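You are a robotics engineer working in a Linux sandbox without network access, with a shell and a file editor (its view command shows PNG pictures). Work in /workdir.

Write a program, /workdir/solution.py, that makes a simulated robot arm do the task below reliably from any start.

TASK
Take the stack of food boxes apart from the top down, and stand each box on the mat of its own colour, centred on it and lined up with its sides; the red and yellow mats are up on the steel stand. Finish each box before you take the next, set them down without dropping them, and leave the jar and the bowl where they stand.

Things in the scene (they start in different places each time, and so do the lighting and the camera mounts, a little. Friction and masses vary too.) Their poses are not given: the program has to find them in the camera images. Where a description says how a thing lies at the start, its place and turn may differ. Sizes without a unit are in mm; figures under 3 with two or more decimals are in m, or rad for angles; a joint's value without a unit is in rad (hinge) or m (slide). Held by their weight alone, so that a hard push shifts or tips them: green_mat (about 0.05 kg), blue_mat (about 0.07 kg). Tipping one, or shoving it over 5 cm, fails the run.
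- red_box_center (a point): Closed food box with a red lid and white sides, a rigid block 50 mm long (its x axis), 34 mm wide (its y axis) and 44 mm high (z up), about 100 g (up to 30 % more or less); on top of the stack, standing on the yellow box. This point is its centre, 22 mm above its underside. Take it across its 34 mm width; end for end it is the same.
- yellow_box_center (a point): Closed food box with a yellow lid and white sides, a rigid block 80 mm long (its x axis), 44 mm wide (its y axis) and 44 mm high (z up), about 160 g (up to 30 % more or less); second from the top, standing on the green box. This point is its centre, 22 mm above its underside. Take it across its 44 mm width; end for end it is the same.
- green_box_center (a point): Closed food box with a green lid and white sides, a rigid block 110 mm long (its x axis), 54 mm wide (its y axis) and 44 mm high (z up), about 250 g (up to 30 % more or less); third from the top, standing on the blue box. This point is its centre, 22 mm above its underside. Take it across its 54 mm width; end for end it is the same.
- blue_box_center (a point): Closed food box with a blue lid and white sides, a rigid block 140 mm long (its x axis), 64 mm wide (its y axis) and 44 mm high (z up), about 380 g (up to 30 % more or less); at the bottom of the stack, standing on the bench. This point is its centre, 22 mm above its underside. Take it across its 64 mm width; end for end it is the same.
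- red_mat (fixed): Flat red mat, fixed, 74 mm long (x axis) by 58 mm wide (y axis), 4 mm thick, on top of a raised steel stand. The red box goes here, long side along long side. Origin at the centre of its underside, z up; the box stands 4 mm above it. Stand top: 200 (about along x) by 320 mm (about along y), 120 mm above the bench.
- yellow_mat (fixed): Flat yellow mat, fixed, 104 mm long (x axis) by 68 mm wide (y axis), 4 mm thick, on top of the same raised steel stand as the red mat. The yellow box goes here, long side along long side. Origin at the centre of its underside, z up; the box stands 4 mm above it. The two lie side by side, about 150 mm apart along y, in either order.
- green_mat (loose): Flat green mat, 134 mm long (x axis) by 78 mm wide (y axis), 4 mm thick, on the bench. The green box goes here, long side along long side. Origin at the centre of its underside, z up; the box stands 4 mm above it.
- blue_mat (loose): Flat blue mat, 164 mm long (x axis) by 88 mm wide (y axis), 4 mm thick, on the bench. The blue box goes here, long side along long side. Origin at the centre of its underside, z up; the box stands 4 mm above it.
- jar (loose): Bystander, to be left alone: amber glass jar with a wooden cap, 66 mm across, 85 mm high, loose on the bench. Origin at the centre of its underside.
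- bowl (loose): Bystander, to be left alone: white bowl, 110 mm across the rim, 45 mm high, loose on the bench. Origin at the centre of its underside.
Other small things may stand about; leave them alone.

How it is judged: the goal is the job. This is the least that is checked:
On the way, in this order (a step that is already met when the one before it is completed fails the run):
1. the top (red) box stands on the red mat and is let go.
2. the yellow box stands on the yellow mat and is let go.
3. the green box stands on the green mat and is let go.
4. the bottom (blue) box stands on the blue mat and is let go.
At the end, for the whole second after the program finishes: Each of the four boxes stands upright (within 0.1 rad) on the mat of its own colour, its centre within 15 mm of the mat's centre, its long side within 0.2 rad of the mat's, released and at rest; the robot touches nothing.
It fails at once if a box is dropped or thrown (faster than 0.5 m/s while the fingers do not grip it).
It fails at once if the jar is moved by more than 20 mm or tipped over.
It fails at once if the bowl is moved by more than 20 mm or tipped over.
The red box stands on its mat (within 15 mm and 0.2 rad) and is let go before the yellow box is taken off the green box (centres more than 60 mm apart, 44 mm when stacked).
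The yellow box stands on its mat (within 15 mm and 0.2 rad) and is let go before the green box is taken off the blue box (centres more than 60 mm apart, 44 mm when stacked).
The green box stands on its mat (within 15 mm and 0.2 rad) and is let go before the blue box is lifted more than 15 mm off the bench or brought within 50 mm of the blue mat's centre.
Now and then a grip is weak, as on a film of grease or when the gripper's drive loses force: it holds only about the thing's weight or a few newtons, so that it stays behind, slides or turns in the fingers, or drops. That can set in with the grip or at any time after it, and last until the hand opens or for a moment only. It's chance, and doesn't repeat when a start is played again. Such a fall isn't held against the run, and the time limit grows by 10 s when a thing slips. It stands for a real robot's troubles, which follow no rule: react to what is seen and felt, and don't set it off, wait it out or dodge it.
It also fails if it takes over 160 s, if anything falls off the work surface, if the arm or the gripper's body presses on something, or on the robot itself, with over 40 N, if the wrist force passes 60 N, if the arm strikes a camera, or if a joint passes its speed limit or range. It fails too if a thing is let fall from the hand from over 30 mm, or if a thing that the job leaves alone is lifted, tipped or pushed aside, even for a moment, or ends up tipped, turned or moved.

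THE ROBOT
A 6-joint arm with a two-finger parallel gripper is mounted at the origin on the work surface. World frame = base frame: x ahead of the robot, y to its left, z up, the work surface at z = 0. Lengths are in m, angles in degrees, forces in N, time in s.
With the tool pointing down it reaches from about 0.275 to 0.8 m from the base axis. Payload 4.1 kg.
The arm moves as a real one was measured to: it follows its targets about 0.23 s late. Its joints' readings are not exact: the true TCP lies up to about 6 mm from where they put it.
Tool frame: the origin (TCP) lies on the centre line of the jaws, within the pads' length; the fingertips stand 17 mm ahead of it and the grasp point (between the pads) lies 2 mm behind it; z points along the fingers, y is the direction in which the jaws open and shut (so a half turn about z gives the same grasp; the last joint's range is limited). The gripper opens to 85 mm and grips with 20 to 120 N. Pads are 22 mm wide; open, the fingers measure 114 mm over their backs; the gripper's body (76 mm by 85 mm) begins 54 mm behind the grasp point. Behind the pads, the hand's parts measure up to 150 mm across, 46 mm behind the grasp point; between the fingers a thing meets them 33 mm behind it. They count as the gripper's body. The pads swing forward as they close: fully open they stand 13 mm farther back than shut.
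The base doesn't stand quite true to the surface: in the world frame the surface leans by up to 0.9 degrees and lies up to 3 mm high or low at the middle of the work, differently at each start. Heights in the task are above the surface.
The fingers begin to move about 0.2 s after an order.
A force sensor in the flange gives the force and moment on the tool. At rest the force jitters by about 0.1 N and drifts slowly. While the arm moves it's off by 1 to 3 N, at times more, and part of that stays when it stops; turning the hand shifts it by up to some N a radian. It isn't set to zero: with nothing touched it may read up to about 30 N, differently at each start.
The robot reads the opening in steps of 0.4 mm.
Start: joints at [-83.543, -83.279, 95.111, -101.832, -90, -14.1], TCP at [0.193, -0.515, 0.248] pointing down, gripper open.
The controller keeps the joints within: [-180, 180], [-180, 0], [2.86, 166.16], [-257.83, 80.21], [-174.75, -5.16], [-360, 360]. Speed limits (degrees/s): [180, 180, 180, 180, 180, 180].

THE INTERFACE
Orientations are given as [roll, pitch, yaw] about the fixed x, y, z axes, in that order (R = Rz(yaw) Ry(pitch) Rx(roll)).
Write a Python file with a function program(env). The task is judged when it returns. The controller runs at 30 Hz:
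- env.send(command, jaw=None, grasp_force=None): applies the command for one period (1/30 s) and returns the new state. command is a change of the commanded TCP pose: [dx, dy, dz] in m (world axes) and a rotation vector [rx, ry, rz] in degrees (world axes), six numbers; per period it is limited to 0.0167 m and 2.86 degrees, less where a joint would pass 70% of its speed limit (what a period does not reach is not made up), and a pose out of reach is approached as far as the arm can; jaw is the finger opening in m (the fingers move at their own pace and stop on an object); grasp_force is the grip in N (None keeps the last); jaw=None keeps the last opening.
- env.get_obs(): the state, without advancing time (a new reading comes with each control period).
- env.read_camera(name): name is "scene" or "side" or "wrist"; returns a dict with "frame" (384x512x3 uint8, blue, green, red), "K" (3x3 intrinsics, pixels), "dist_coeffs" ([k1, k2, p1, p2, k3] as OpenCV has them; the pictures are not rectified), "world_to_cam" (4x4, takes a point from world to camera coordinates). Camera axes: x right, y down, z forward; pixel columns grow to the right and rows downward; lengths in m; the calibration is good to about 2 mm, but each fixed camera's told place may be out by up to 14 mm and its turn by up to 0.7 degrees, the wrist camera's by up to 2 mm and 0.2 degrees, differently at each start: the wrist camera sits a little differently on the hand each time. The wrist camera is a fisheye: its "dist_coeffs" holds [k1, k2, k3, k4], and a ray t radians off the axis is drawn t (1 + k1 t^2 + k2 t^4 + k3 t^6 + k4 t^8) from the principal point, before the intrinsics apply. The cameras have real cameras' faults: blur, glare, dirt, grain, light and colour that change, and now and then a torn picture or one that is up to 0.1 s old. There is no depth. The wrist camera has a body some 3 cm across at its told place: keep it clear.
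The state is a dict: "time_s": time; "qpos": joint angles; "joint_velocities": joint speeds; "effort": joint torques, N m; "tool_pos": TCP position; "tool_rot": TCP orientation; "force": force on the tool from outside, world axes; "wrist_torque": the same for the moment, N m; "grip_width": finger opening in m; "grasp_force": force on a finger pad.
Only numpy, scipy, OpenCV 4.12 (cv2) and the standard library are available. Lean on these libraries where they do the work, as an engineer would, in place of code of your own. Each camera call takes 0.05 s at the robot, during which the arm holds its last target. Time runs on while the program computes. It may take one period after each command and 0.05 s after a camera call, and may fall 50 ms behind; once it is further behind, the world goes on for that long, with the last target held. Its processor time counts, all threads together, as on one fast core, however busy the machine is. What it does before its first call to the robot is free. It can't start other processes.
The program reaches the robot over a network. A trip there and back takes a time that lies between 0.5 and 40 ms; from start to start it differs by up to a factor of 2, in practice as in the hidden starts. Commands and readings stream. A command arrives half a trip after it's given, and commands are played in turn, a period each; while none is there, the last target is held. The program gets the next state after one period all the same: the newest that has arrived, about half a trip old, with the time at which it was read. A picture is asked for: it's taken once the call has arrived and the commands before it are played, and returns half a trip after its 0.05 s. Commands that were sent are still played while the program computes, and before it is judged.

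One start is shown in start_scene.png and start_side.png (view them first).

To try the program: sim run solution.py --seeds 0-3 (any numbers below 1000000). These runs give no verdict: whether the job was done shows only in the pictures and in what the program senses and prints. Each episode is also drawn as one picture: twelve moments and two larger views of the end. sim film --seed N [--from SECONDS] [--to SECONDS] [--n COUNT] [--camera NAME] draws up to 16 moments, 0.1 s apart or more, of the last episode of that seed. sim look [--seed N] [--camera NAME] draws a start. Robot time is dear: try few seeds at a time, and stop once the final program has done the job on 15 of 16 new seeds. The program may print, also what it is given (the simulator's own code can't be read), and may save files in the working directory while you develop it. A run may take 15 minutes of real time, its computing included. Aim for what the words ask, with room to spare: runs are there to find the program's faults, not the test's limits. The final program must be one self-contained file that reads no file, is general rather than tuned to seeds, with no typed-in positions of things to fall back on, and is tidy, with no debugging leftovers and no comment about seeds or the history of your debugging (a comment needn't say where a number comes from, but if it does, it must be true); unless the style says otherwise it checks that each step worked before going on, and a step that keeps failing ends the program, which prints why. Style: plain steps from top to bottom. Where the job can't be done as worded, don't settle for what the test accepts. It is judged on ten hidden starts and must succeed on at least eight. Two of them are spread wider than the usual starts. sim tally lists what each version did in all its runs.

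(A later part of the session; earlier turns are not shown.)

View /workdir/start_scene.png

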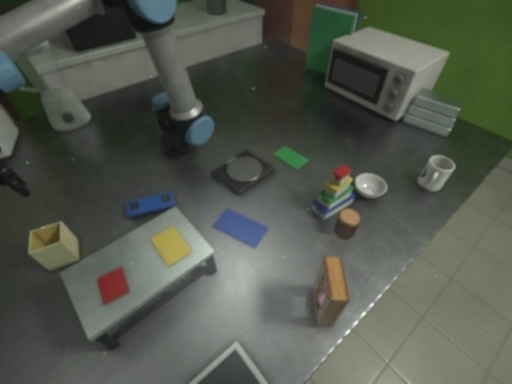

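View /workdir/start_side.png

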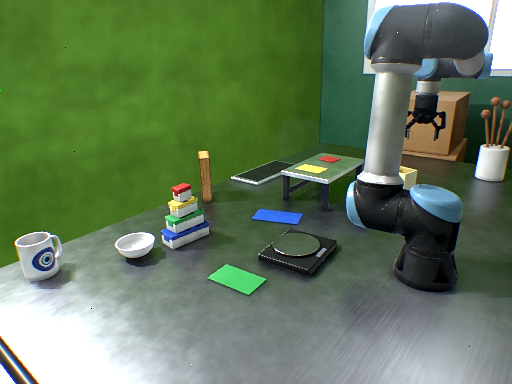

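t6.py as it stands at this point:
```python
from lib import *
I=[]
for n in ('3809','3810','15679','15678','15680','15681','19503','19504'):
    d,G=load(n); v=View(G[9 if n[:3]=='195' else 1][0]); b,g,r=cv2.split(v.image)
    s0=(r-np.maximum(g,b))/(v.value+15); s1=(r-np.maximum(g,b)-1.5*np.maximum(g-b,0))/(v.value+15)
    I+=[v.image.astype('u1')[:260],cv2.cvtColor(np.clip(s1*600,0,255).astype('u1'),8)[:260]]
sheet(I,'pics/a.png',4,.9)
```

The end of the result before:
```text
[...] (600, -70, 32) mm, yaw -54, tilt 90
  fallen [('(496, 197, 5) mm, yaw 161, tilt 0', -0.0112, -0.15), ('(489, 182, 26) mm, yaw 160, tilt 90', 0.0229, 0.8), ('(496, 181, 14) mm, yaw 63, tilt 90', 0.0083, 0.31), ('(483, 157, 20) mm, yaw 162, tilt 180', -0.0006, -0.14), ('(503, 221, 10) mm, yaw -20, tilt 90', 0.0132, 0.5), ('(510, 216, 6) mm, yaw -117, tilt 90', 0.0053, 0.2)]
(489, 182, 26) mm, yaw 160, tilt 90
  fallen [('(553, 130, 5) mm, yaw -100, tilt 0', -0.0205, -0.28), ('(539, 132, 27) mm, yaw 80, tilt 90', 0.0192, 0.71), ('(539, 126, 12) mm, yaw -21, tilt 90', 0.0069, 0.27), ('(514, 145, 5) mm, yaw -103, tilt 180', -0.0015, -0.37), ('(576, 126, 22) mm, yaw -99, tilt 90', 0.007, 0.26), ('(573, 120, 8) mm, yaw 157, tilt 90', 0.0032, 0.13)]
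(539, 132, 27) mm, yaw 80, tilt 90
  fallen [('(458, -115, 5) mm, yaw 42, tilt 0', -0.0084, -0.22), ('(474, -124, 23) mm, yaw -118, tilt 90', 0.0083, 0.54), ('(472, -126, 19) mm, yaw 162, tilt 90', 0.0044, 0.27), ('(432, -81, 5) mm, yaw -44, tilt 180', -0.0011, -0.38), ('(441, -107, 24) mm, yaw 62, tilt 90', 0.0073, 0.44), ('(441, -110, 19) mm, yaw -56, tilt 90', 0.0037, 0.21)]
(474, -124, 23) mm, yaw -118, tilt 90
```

```bash
cd /workdir; grep -c DBG solution.py; awk 'length>120{print FILENAME": "FNR}' solution.py; sim run solution.py --seeds 100-107
```

```text
0
seed 100: ran (104.87 s, 0.57 s of it while the program computed)
  peaks (forces smoothed over 0.04 s; joint_speed as a share of its limit): {'wrist_N': 13.86, 'joint_speed': 0.36}
  printed:
    red: on its mat, 1.8 mm and 0.4 degrees off
    yellow: on its mat, 1.7 mm and 0.2 degrees off
    green: on its mat, 0.1 mm and 1.1 degrees off
    blue: the grip is not holding; setting the box back
    blue: on its mat, 1.5 mm and 0.5 degrees off
    All four boxes stand on their mats.
seed 101: ran (97.87 s, 0.52 s of it while the program computed)
  peaks (forces smoothed over 0.04 s; joint_speed as a share of its limit): {'wrist_N': 14.96, 'joint_speed': 0.4}
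  printed:
    red: on its mat, 1.8 mm and 0.6 degrees off
    yellow: on its mat, 0.8 mm and 0.3 degrees off
    green: on its mat, 0.8 mm and 0.7 degrees off
    blue: on its mat, 0.3 mm and 0.3 degrees off
    All four boxes stand on their mats.
seed 102: ran (91.22 s, 0.42 s of it while the program computed)
  peaks (forces smoothed over 0.04 s; joint_speed as a share of its limit): {'wrist_N': 12.18, 'joint_speed': 0.43}
  printed:
    red: on its mat, 0.1 mm and 0.5 degrees off
    yellow: on its mat, 2.2 mm and 0.3 degrees off
    green: on its mat, 1.5 mm and 0.4 degrees off
    blue: on its mat, 1.9 mm and 0.3 degrees off
    All four boxes stand on their mats.
seed 103: ran (95.07 s, 0.57 s of it while the program computed)
  peaks (forces smoothed over 0.04 s; joint_speed as a share of its limit): {'wrist_N': 14.05, 'joint_speed': 0.46}
  printed:
    red: on its mat, 0.9 mm and 0.1 degrees off
    yellow: on its mat, 5.4 mm and 0.1 degrees off
    green: on its mat, 1.8 mm and 0.4 degrees off
    blue: on its mat, 1.9 mm and 0.3 degrees off
    All four boxes stand on their mats.
seed 104: ran (100.37 s, 0.51 s of it while the program computed)
  peaks (forces smoothed over 0.04 s; joint_speed as a share of its limit): {'wrist_N': 19.05, 'joint_speed': 0.48}
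  printed:
    red: the grip is not holding; setting the box back
    red: on its mat, 2.1 mm and 0.0 degrees off
    yellow: on its mat, 1.7 mm and 0.1 degrees off
    green: on its mat, 2.7 mm and 0.3 degrees off
    blue: on its mat, 1.0 mm and 0.2 degrees off
    All four boxes stand on their mats.
seed 105: ran (88.23 s, 0.49 s of it while the program computed)
  peaks (forces smoothed over 0.04 s; joint_speed as a share of its limit): {'wrist_N': 17.28, 'joint_speed': 0.44}
  printed:
    red: on its mat, 1.5 mm and 0.0 degrees off
    yellow: on its mat, 1.6 mm and 0.2 degrees off
    green: on its mat, 1.4 mm and 0.2 degrees off
    blue: on its mat, 2.0 mm and 0.2 degrees off
    All four boxes stand on their mats.
seed 106: ran (89.18 s, 0.52 s of it while the program computed)
  peaks (forces smoothed over 0.04 s; joint_speed as a share of its limit): {'wrist_N': 11.17, 'joint_speed': 0.46}
  printed:
    red: on its mat, 0.9 mm and 0.2 degrees off
    yellow: on its mat, 3.6 mm and 0.2 degrees off
    green: on its mat, 2.3 mm and 0.1 degrees off
    blue: on its mat, 2.7 mm and 0.0 degrees off
    All four boxes stand on their mats.
seed 107: ran (95.02 s, 0.47 s of it while the program computed)
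  peaks (forces smoothed over 0.04 s; joint_speed as a share of its limit): {'wrist_N': 16.11, 'joint_speed': 0.59}
  printed:
    red: on its mat, 0.2 mm and 0.6 degrees off
    yellow: on its mat, 0.6 mm and 0.2 degrees off
    green: on its mat, 1.1 mm and 0.1 degrees off
    blue: on its mat, 1.4 mm and 0.0 degrees off
    All four boxes stand on their mats.
seed 100 drawn, picture: /workdir/pics/film_31_100.png
seed 101 drawn, picture: /workdir/pics/film_31_101.png
seed 102 drawn, picture: /workdir/pics/film_31_102.png
seed 103 drawn, picture: /workdir/pics/film_31_103.png
seed 104 drawn, picture: /workdir/pics/film_31_104.png
seed 105 drawn, picture: /workdir/pics/film_31_105.png
seed 106 drawn, picture: /workdir/pics/film_31_106.png
seed 107 drawn, picture: /workdir/pics/film_31_107.png
8 run
```

```bash
cd /workdir; cat > mon.py <<'E'
import cv2,numpy as np,glob,sys
rows=[]
for s in range(int(sys.argv[1]),int(sys.argv[2])+1):
    im=cv2.imread(sorted(glob.glob(f'pics/film_*_{s}.png'))[-1])
    a,b=im[:225,:300].astype('f4'),im[450:675,900:].astype('f4')
    g=lambda x:(lambda y:y/y.mean()*110)(x.mean(2))
    d=np.dstack([g(a),g(a),g(b)]).clip(0,255).astype('u1')
    t=np.hstack([cv2.resize(d,(500,375),interpolation=cv2.INTER_CUBIC),cv2.resize(im[675:,:600],(500,375),interpolation=cv2.INTER_AREA)])
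    cv2.putText(t,str(s),(200,30),0,1,(255,255,255),2); rows.append(t)
cv2.imwrite('pics/a.png',np.vstack([np.hstack(rows[i:i+2]) for i in range(0,len(rows),2)]))
E
python3 mon.py 100 107
```

View /workdir/pics/a.png

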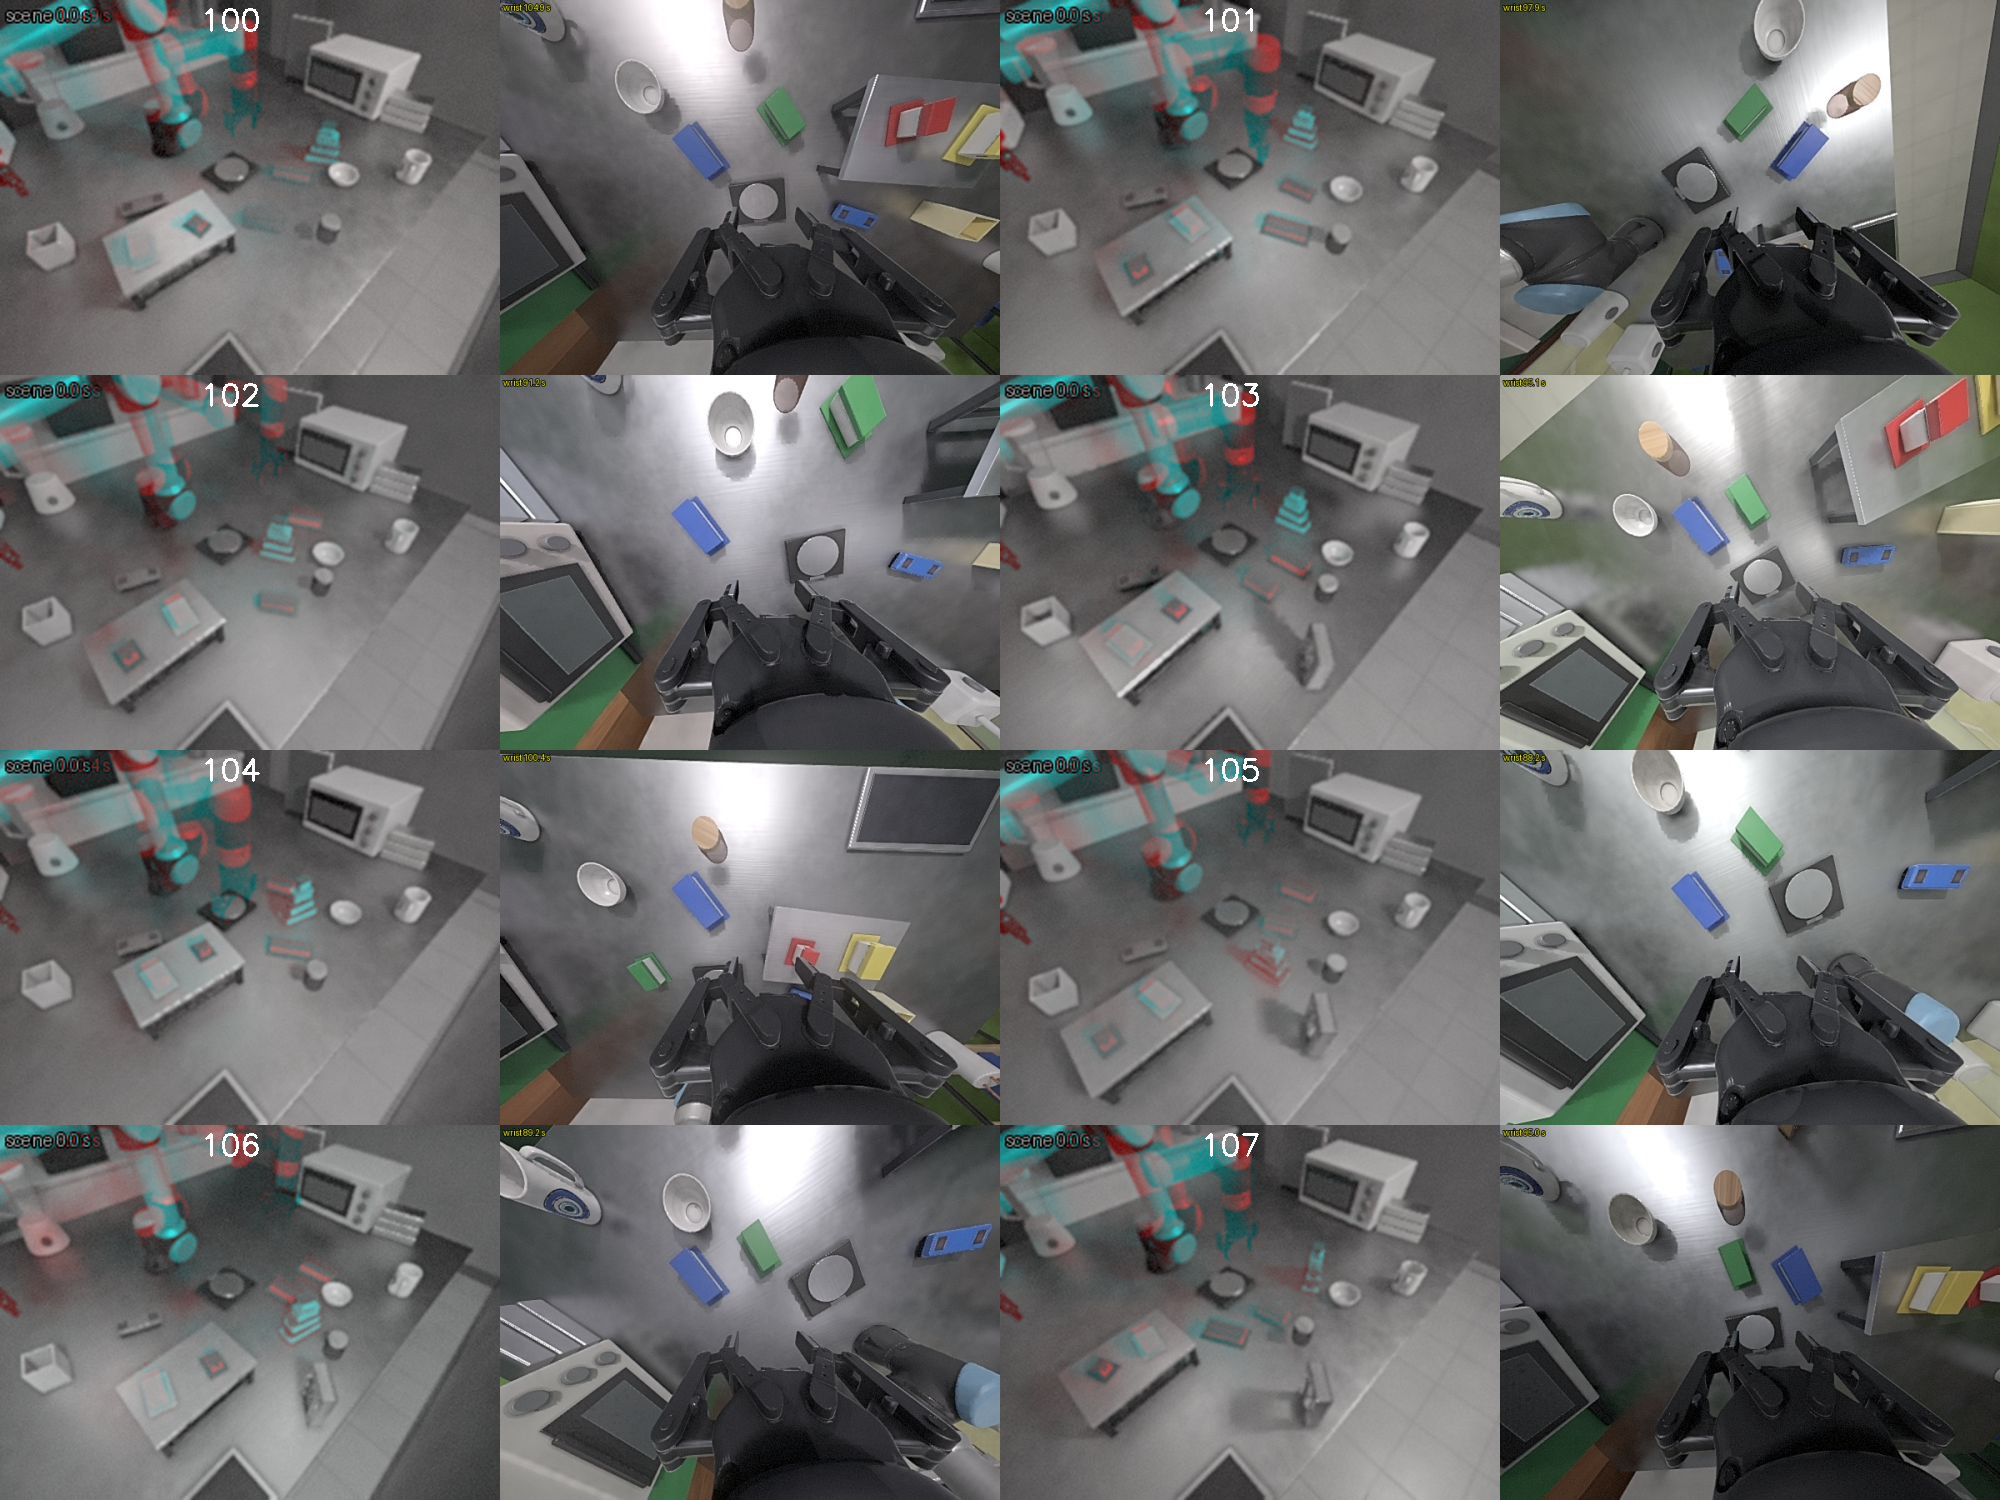

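```bash
cd /workdir; sed -n 60,412p solution.py
```

```bash
cd /workdir; sim run solution.py --seeds 108-115; python3 mon.py 108 115
```

View /workdir/pics/a.png

```text

class Dropped(Exception):
    """The box is no longer between the fingers."""


# ------------------------------------------------------------------------------------ geometry

class Pose:
    def __init__(self, pos, rot=Rotation.identity()):
        self.pos, self.rot = np.array(pos, float), rot

    def __mul__(self, other):
        return Pose(self.apply(other.pos), self.rot * other.rot)

    def __str__(self):
        return "({:.0f}, {:.0f}, {:.0f}) mm, yaw {:.0f}, tilt {:.0f}".format(*self.pos * 1000, self.yaw, self.tilt)

    def apply(self, points):
        return self.rot.apply(points) + self.pos

    def inv(self):
        return Pose(-self.rot.inv().apply(self.pos), self.rot.inv())

    def at_height(self, z):
        return Pose([*self.pos[:2], z], self.rot)

    def raised(self, dz):
        return Pose(self.pos + dz * UP, self.rot)

    @property
    def yaw(self):
        return bearing(self.rot.apply([1, 0, 0]))

    @property
    def tilt(self):
        return np.degrees(np.arccos(np.clip(self.rot.apply(UP)[2], -1, 1)))


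def turn(axis, angle):
    return Rotation.from_euler(axis, angle, degrees=True)


def bearing(vector):
    return np.degrees(np.arctan2(vector[1], vector[0]))


def gap(a, b=(0, 0)):
    """The distance between two points as seen from above; from the arm's base if there is only one."""
    return np.hypot(a[0] - b[0], a[1] - b[1])


def fold(angle, period=180):
    """The equivalent angle nearest to zero."""
    return (angle + period / 2) % period - period / 2


def extent(colour, direction):
    """The size of a box along a direction given in its own frame."""
    return abs(direction) @ BOX_SIZE[colour]


def half_height(colour, rot):
    return extent(colour, rot.inv().apply(UP)) / 2


def lid_up(box):
    return box.tilt < 45


def leans(tool):
    return tool.tilt < 170


def hand_down(pos, yaw):
    return Pose(pos, turn("z", yaw) * DOWN)


def box_corners(colour):
    return np.array(list(product((-0.5, 0.5), repeat=3))) * BOX_SIZE[colour]


# A flat coloured block, with its origin in the middle of its upper face.
Slab = namedtuple("Slab", "colour length width depth")
LID_ON_BOX = Pose(UP * BOX_HEIGHT / 2)


def lid_of(colour):
    length, width, _ = np.array(BOX_SIZE[colour]) - 2 * LID_ROUNDING
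    return Slab(colour, length, width, LID_DEPTH)


def mat_of(colour):
    return Slab(colour, *MAT_SIZE[colour], MAT_THICKNESS)


# -------------------------------------------------------------------------------------- vision

class View:
    """A wrist picture: the median of a few shots, which removes grain and tears."""

    def __init__(self, shots):
        frames = np.sort([shot["frame"] for shot in shots], axis=0)
        self.image = cv2.medianBlur(frames[len(frames) // 2], 3).astype(np.float32)
        self.value = self.image.max(axis=2)
        self.clear = np.ones_like(self.value)
        self.clear[HAND_ROW:] = 0
        self.K = np.array(shots[-1]["K"], float)
        self.dist = np.array(shots[-1]["dist_coeffs"], float)
        matrix = np.array(shots[-1]["world_to_cam"])
        self.from_world = Pose(matrix[:3, 3], Rotation.from_matrix(matrix[:3, :3]))
        self.eye = self.from_world.inv().pos

    def project(self, points):
        local = self.from_world.apply(points.reshape(-1, 3))
        rays = local[:, :2] / np.maximum(local[:, 2:], 1e-3)
        return cv2.fisheye.distortPoints(rays[None], self.K, self.dist).reshape(*points.shape[:-1], 2)

    def tint(self, colour):
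        """By how many grey levels each pixel leans to the colour."""
        b, g, r = cv2.split(self.image)
        if colour == "yellow":
            return np.minimum(r, g) - b - abs(r - g) / 2
        if colour == "red":
            return r - np.maximum(g, b) - np.maximum(g - b, 0)  # not the amber jar
        return g - np.maximum(r, b) if colour == "green" else b - np.maximum(r, g)

    def mask(self, colour):
        """1 where the colour shows, 0 elsewhere; judged against the surroundings because glare pales it."""
        strength = self.tint(colour) / (self.value + 15)
        nearby = cv2.dilate(cv2.blur(strength, (3, 3)), np.ones((21, 21), np.uint8))
        return np.clip((strength / np.maximum(nearby, 0.28) - 0.38) / 0.24, 0, 1)

    def silhouette(self, corners):
        """1 where the convex body with these corners shows."""
        share = np.linspace(0, 1, 6)[:, None, None, None]
        pixels = self.project(corners[:, None] * share + corners[None] * (1 - share))
        image = np.zeros_like(self.value)
        return cv2.fillConvexPoly(image, cv2.convexHull(np.int32(pixels.reshape(-1, 2) * 16)), 1.0, shift=4)

    def mat_silhouette(self, colour, mat):
        corners = np.array(list(product((-0.5, 0.5), (-0.5, 0.5), (0,)))) * (*MAT_SIZE[colour], 0)
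        return self.silhouette(mat.apply(corners))


def sample(image, pixels):
    return cv2.remap(image, pixels.astype(np.float32), None, cv2.INTER_LINEAR)


def grown(mask, pixels):
    return cv2.dilate(mask, np.ones((2 * pixels + 1,) * 2, np.uint8))


def plan_view(views, images, height, cell):
    """A grid over the arm's reach at one height, and the mean of what the images show at its points."""
    xs, ys = np.arange(0.15, 0.88, cell), np.arange(-0.75, 0.75, cell)
    grid = np.stack(np.broadcast_arrays(xs[None], ys[:, None], height), axis=-1)
    total, weights = 0, 1e-3
    for view, image in zip(views, images):
        pixels, rays = view.project(grid), grid - view.eye
        steepness = rays[..., 2] ** 2 / (rays ** 2).sum(axis=-1)
        weight = sample(view.clear, pixels) * steepness ** 2
        total, weights = total + weight * sample(image, pixels), weights + weight
    return grid, np.float32(total / weights)


def find_slab(views, slab, height, where=None):
    """Search for a level slab at a known height, at the points that where(xy) allows.

    Returns its pose and a score up to 1.
    """
    cell, rim = 0.004, 0.010
    grid, plan = plan_view(views, [view.mask(slab.colour) for view in views], height, cell)
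    allowed = where and np.uint8(where(np.moveaxis(grid, -1, 0)))
    half = int((np.hypot(slab.length, slab.width) / 2 + 1.5 * rim) / cell)
    u, v = np.meshgrid(*[np.arange(-half, half + 1) * cell] * 2)
    found = []
    for yaw in range(0, 180, 6):
        c, s = np.cos(np.radians(yaw)), np.sin(np.radians(yaw))
        outside = np.maximum(abs(c * u + s * v) - slab.length / 2, abs(c * v - s * u) - slab.width / 2)
        inner = np.clip(0.5 - outside / cell, 0, 1)
        border = np.clip(0.5 - (outside - rim) / cell, 0, 1) - inner
        scores = cv2.filter2D(plan, -1, inner / inner.sum() - border / border.sum())
        _, score, _, (i, j) = cv2.minMaxLoc(scores, allowed)
        found.append((Pose(grid[j, i], turn("z", yaw)), score))
    return max(found, key=lambda item: item[1])


def traces(views, colour, mat, earlier=None):
    """Points, best first, where the views agree that something of the colour lies, or that its mat is covered.

    What already showed in the earlier views from the same places is left out.
    """
    images = []
    for k, view in enumerate(views):
        seen, known = view.mask(colour), view.mat_silhouette(colour, mat)
        covered = (1 - seen) * (1 - grown(1 - known, 6))
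        if earlier:
            known = np.maximum(known, earlier[k].mask(colour))
        image = cv2.medianBlur(seen * (1 - grown(known, 4)) + covered, 3)
        images.append(np.sqrt(cv2.GaussianBlur(image, (0, 0), 6)))
    grids, votes = zip(*[plan_view(views, images, height, 0.008) for height in np.arange(0.02, 0.19, 0.02)])
    points, votes = np.reshape(grids, (-1, 3)), np.ravel(votes)
    votes[gap(points.T) > 0.85] = 0
    peaks = []
    while len(peaks) < 5 and votes.max() > 0.15:
        peaks.append(points[votes.argmax()])
        votes[gap(points.T, peaks[-1]) < 0.12] = 0
    return peaks


def outline(slab, eye):
    """Points on a slab's outline as seen from eye (slab frame), and the direction of the outline there."""
    points, along = [], []
    half = np.array([slab.length, slab.width]) / 2
    for axis, sign in product((0, 1), (-1, 1)):
        side_shows = sign * eye[axis] > half[axis]
        steps = np.linspace(-0.85, 0.85, 20 if axis else 14)
        if side_shows and axis == 0 and slab.depth == LID_DEPTH:
            steps = np.r_[np.linspace(-0.88, -0.66, 4), np.linspace(0.66, 0.88, 4)]  # beside the clip
        edge = np.zeros((len(steps), 3))
        edge[:, axis] = sign * half[axis]
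        edge[:, 1 - axis] = steps * half[1 - axis]
        edge[:, 2] = -slab.depth if side_shows else 0
        points.append(edge)
        along.append(np.tile(np.cross(UP, sign * np.eye(3)[axis]), (len(steps), 1)))
    return np.vstack(points), np.vstack(along)


def find_edges(view, tint, avoid, slab, pose, reach):
    """Where the colour ends, within reach pixels across the expected outline."""
    points, along = outline(slab, pose.inv().apply(view.eye))
    pixels = view.project(pose.apply(points))
    tangent = view.project(pose.apply(points + 0.001 * along)) - pixels
    outward = tangent[:, ::-1] * [-1, 1] / np.linalg.norm(tangent, axis=1, keepdims=True)
    steps = np.arange(-reach, reach + 0.1, 0.5)
    line = pixels[:, None] + steps[:, None] * outward[:, None]
    fall = sample(tint, line - outward[:, None] / 2) - sample(tint, line + outward[:, None] / 2)
    peak = (fall * np.exp(-0.5 * (steps / reach) ** 2)).argmax(axis=1)
    top = fall[np.arange(len(peak)), peak]
    near = np.clip(fall - 0.4 * top[:, None], 0, None) * (abs(steps - steps[peak, None]) <= 2)
    shift = near @ steps / (near.sum(axis=1) + 1e-6)
    usable = sample(view.clear * (1 - avoid), (pixels + 3 * outward)[None])[0] > 0.5
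    good = usable & (top > max(1.5, 0.25 * np.percentile(top, 75)))
    return points[good], (pixels + shift[:, None] * outward)[good], outward[good], usable.sum()


def fit_edges(views, slab, start, slack, avoid=None, reaches=(6, 3, 2)):
    """Refine a slab's pose on its edges. slack says how far off start may be: x, y, z and three angles.

    Returns the pose and the share of the outline that was found where that pose puts it.
    """
    tints = [cv2.GaussianBlur(view.tint(slab.colour), (0, 0), 0.8) for view in views]
    avoid = avoid or [np.zeros_like(tint) for tint in tints]

    def pose_of(x):
        return start * Pose((x * slack)[:3], Rotation.from_rotvec((x * slack)[3:], degrees=True))

    def misses(x):
        pose = pose_of(x)
        return np.concatenate([[]] + [((view.project(pose.apply(points)) - pixels) * outward).sum(axis=1)
                                      for view, (points, pixels, outward, _) in zip(views, edges) if len(points)])

    x = np.zeros(6)
    for reach in reaches:
        edges = [find_edges(*shown, slab, pose_of(x), reach) for shown in zip(views, tints, avoid)]
        cap = reach / 2
        x = least_squares(lambda x: np.r_[x, cap * np.arctan(misses(x) / cap)], x, max_nfev=8).x
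    return pose_of(x), (abs(misses(x)) < 1.5).sum() / max(1, sum(edge[3] for edge in edges))


def skin(colour):
    """A box's surface as patches, finer near the edges: centres, normals times areas, and which are coloured."""
    size = np.array(BOX_SIZE[colour])
    depths = np.array([BOX_HEIGHT, 0.040, 0.031, CLIP_DEPTH, 0.014, LID_DEPTH, 0.006, 0.002, 0])
    cuts = [-np.cos(np.linspace(0, np.pi, 12)) * size[0] / 2,
            -np.cos(np.linspace(0, np.pi, 10)) * size[1] / 2, BOX_HEIGHT / 2 - depths]
    centres, areas = [], []
    for axis, sign in product(range(3), (-1, 1)):
        cells = [list(zip((cut[1:] + cut[:-1]) / 2, np.diff(cut))) for cut in cuts]
        cells[axis] = [(sign * size[axis] / 2, 1.0)]
        patches = np.array(list(product(*cells)))
        centres.append(patches[..., 0])
        areas.append(np.outer(patches[..., 1].prod(axis=1), sign * np.eye(3)[axis]))
    centres, areas = np.vstack(centres), np.vstack(areas)
    depth = BOX_HEIGHT / 2 - centres[:, 2]
    on_clip = (areas[:, 0] != 0) & (abs(centres[:, 1]) < size[1] / 4) & (depth < CLIP_DEPTH)
    coloured = (depth < LID_DEPTH) | on_clip
    centres[~coloured, :2] *= 1 - 0.003 / size[:2]  # the white body is a little slimmer than the lid
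    return centres, areas, coloured


Match = namedtuple("Match", "pose gain quality")


def match_box(views, colour, mat, frame, spans, rest=Rotation.identity(), draws=300):
    """Find the pose in which a box explains the pictures best, given that its mat has the same colour.

    The box is tried turned by rest, and then moved by up to spans (x, y, z, roll, pitch, yaw) within frame.
    gain says how much of the pictures it explains, quality what share of the box is seen as it should be.
    """
    centres, areas, coloured = skin(colour)
    centres, areas = rest.apply(centres), rest.apply(areas)
    layers = []
    for view in views:
        seen, behind = view.mask(colour), view.mat_silhouette(colour, mat)
        as_lid, as_side = (1 - behind) * view.clear, behind * view.clear
        layers.append(cv2.GaussianBlur(cv2.merge(
            [as_lid * (2 * seen - 1), as_side * (1 - 2 * seen) - 0.5 * as_lid * seen, as_lid, as_side]), (0, 0), 1.2))

    def poses(x):
        x = x.reshape(6, -1).T * spans
        return frame.apply(x[:, :3]), frame.rot * Rotation.from_euler("xyz", x[:, 3:], degrees=True)

    def gains(x):
        pos, rot = poses(x)
        axes = rot.as_matrix().transpose(0, 2, 1)
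        points, normals = centres @ axes + pos[:, None], areas @ axes
        total = 0
        for view, layer in zip(views, layers):
            rays = view.eye - points
            apparent = np.maximum(np.einsum("npi,npi->np", normals, rays), 0) / np.linalg.norm(rays, axis=2) ** 3
            values = sample(layer, view.project(points))
            total += np.einsum("np,npk->kn", apparent, np.where(coloured[:, None], values[..., ::2], values[..., 1::2]))
        return total

    rng = np.random.default_rng(0)
    tries = rng.uniform(-1, 1, (6, draws))
    ranks = np.concatenate([gains(part)[0] for part in np.array_split(tries, draws // 100, axis=1)])
    best = differential_evolution(lambda x: -gains(x)[0], [(-1, 1)] * 6, init=tries.T[np.argsort(-ranks)[:30]],
                                  maxiter=45, tol=0.002, mutation=(0.4, 0.9), recombination=0.9, seed=rng,
                                  vectorized=True, updating="deferred", polish=False).x
    (pos,), rot = poses(best)
    gain, ideal = gains(best)[:, 0]
    return Match(Pose(pos, rot[0] * rest), gain, gain / (ideal + 1e-4))


def fit_box(views, colour, mat, box, slack):
    """Refine the pose of a box that is lid up on the edges of its lid, except where these lie against its mat."""
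    avoid = [grown(view.mat_silhouette(colour, mat), 4) * (1 - view.silhouette(box.apply(box_corners(colour))))
             for view in views]
    lid, found = fit_edges(views, lid_of(colour), box * LID_ON_BOX, slack, avoid)
    return lid * LID_ON_BOX.inv(), found


def fit_mat(views, colour, mat, height_slack, box=None):
    """Refine the pose of a mat on those of its edges that the box leaves in sight. It may have been shoved."""
    avoid = box and [grown(view.silhouette(box.apply(box_corners(colour))), 7) for view in views]

    def fit(start):
        return fit_edges(views, mat_of(colour), start, (0.01, 0.01, height_slack, 0.1, 0.1, 10), avoid, (10, 5, 2.5))

    fits = [fit(mat)]
    if fits[0][1] < 0.85:
```

```text
seed 108: ran (87.27 s, 0.49 s of it while the program computed)
  peaks (forces smoothed over 0.04 s; joint_speed as a share of its limit): {'wrist_N': 16.51, 'joint_speed': 0.46}
  printed:
    red: on its mat, 0.8 mm and 0.2 degrees off
    yellow: on its mat, 3.9 mm and 0.5 degrees off
    green: on its mat, 1.4 mm and 0.4 degrees off
    blue: on its mat, 2.0 mm and 0.3 degrees off
    All four boxes stand on their mats.
seed 109: ran (97.51 s, 0.56 s of it while the program computed)
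  peaks (forces smoothed over 0.04 s; joint_speed as a share of its limit): {'wrist_N': 14.28, 'joint_speed': 0.47}
  printed:
    red: on its mat, 1.9 mm and 0.3 degrees off
    yellow: on its mat, 2.1 mm and 0.1 degrees off
    green: on its mat, 1.6 mm and 0.5 degrees off
    blue: on its mat, 3.1 mm and 0.2 degrees off
    All four boxes stand on their mats.
seed 110: ran (92.94 s, 0.39 s of it while the program computed)
  peaks (forces smoothed over 0.04 s; joint_speed as a share of its limit): {'wrist_N': 14.73, 'joint_speed': 0.37}
  printed:
    red: on its mat, 1.1 mm and 0.9 degrees off
    yellow: on its mat, 1.8 mm and 0.5 degrees off
    green: on its mat, 1.0 mm and 1.1 degrees off
    blue: on its mat, 1.1 mm and 0.7 degrees off
    All four boxes stand on their mats.
seed 111: ran (107.36 s, 0.31 s of it while the program computed)
  peaks (forces smoothed over 0.04 s; joint_speed as a share of its limit): {'wrist_N': 14.52, 'joint_speed': 0.59}
  printed:
    red: the grip is not holding; setting the box back
    red: on its mat, 1.3 mm and 0.2 degrees off
    yellow: on its mat, 1.5 mm and 0.2 degrees off
    green: on its mat, 1.5 mm and 0.2 degrees off
    blue: on its mat, 1.6 mm and 0.2 degrees off
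    All four boxes stand on their mats.
seed 112: ran (87.83 s, 0.47 s of it while the program computed)
  peaks (forces smoothed over 0.04 s; joint_speed as a share of its limit): {'wrist_N': 21.39, 'joint_speed': 0.45}
  printed:
    red: on its mat, 2.2 mm and 0.5 degrees off
    yellow: on its mat, 1.6 mm and 0.3 degrees off
    green: on its mat, 0.9 mm and 0.4 degrees off
    blue: on its mat, 2.0 mm and 0.2 degrees off
    All four boxes stand on their mats.
seed 113: ran (88.97 s, 0.57 s of it while the program computed)
  peaks (forces smoothed over 0.04 s; joint_speed as a share of its limit): {'wrist_N': 14.23, 'joint_speed': 0.49}
  printed:
    red: on its mat, 1.9 mm and 0.2 degrees off
    yellow: on its mat, 2.5 mm and 1.1 degrees off
    green: on its mat, 1.4 mm and 0.1 degrees off
    blue: on its mat, 1.8 mm and 0.2 degrees off
    All four boxes stand on their mats.
seed 114: ran (91.58 s, 0.71 s of it while the program computed)
  peaks (forces smoothed over 0.04 s; joint_speed as a share of its limit): {'wrist_N': 14.27, 'joint_speed': 0.39}
  printed:
    red: on its mat, 0.7 mm and 0.5 degrees off
    yellow: on its mat, 1.4 mm and 0.4 degrees off
    green: on its mat, 1.2 mm and 0.3 degrees off
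    blue: on its mat, 1.2 mm and 0.1 degrees off
    All four boxes stand on their mats.
seed 115: ran (88.73 s, 0.75 s of it while the program computed)
  peaks (forces smoothed over 0.04 s; joint_speed as a share of its limit): {'wrist_N': 17.26, 'joint_speed': 0.48}
  printed:
    red: on its mat, 0.4 mm and 0.0 degrees off
    yellow: on its mat, 1.0 mm and 0.1 degrees off
    green: on its mat, 1.7 mm and 0.4 degrees off
    blue: on its mat, 1.8 mm and 0.0 degrees off
    All four boxes stand on their mats.
seed 108 drawn, picture: /workdir/pics/film_39_108.png
seed 109 drawn, picture: /workdir/pics/film_39_109.png
seed 110 drawn, picture: /workdir/pics/film_39_110.png
seed 111 drawn, picture: /workdir/pics/film_39_111.png
seed 112 drawn, picture: /workdir/pics/film_39_112.png
seed 113 drawn, picture: /workdir/pics/film_39_113.png
seed 114 drawn, picture: /workdir/pics/film_39_114.png
seed 115 drawn, picture: /workdir/pics/film_39_115.png
8 run
```

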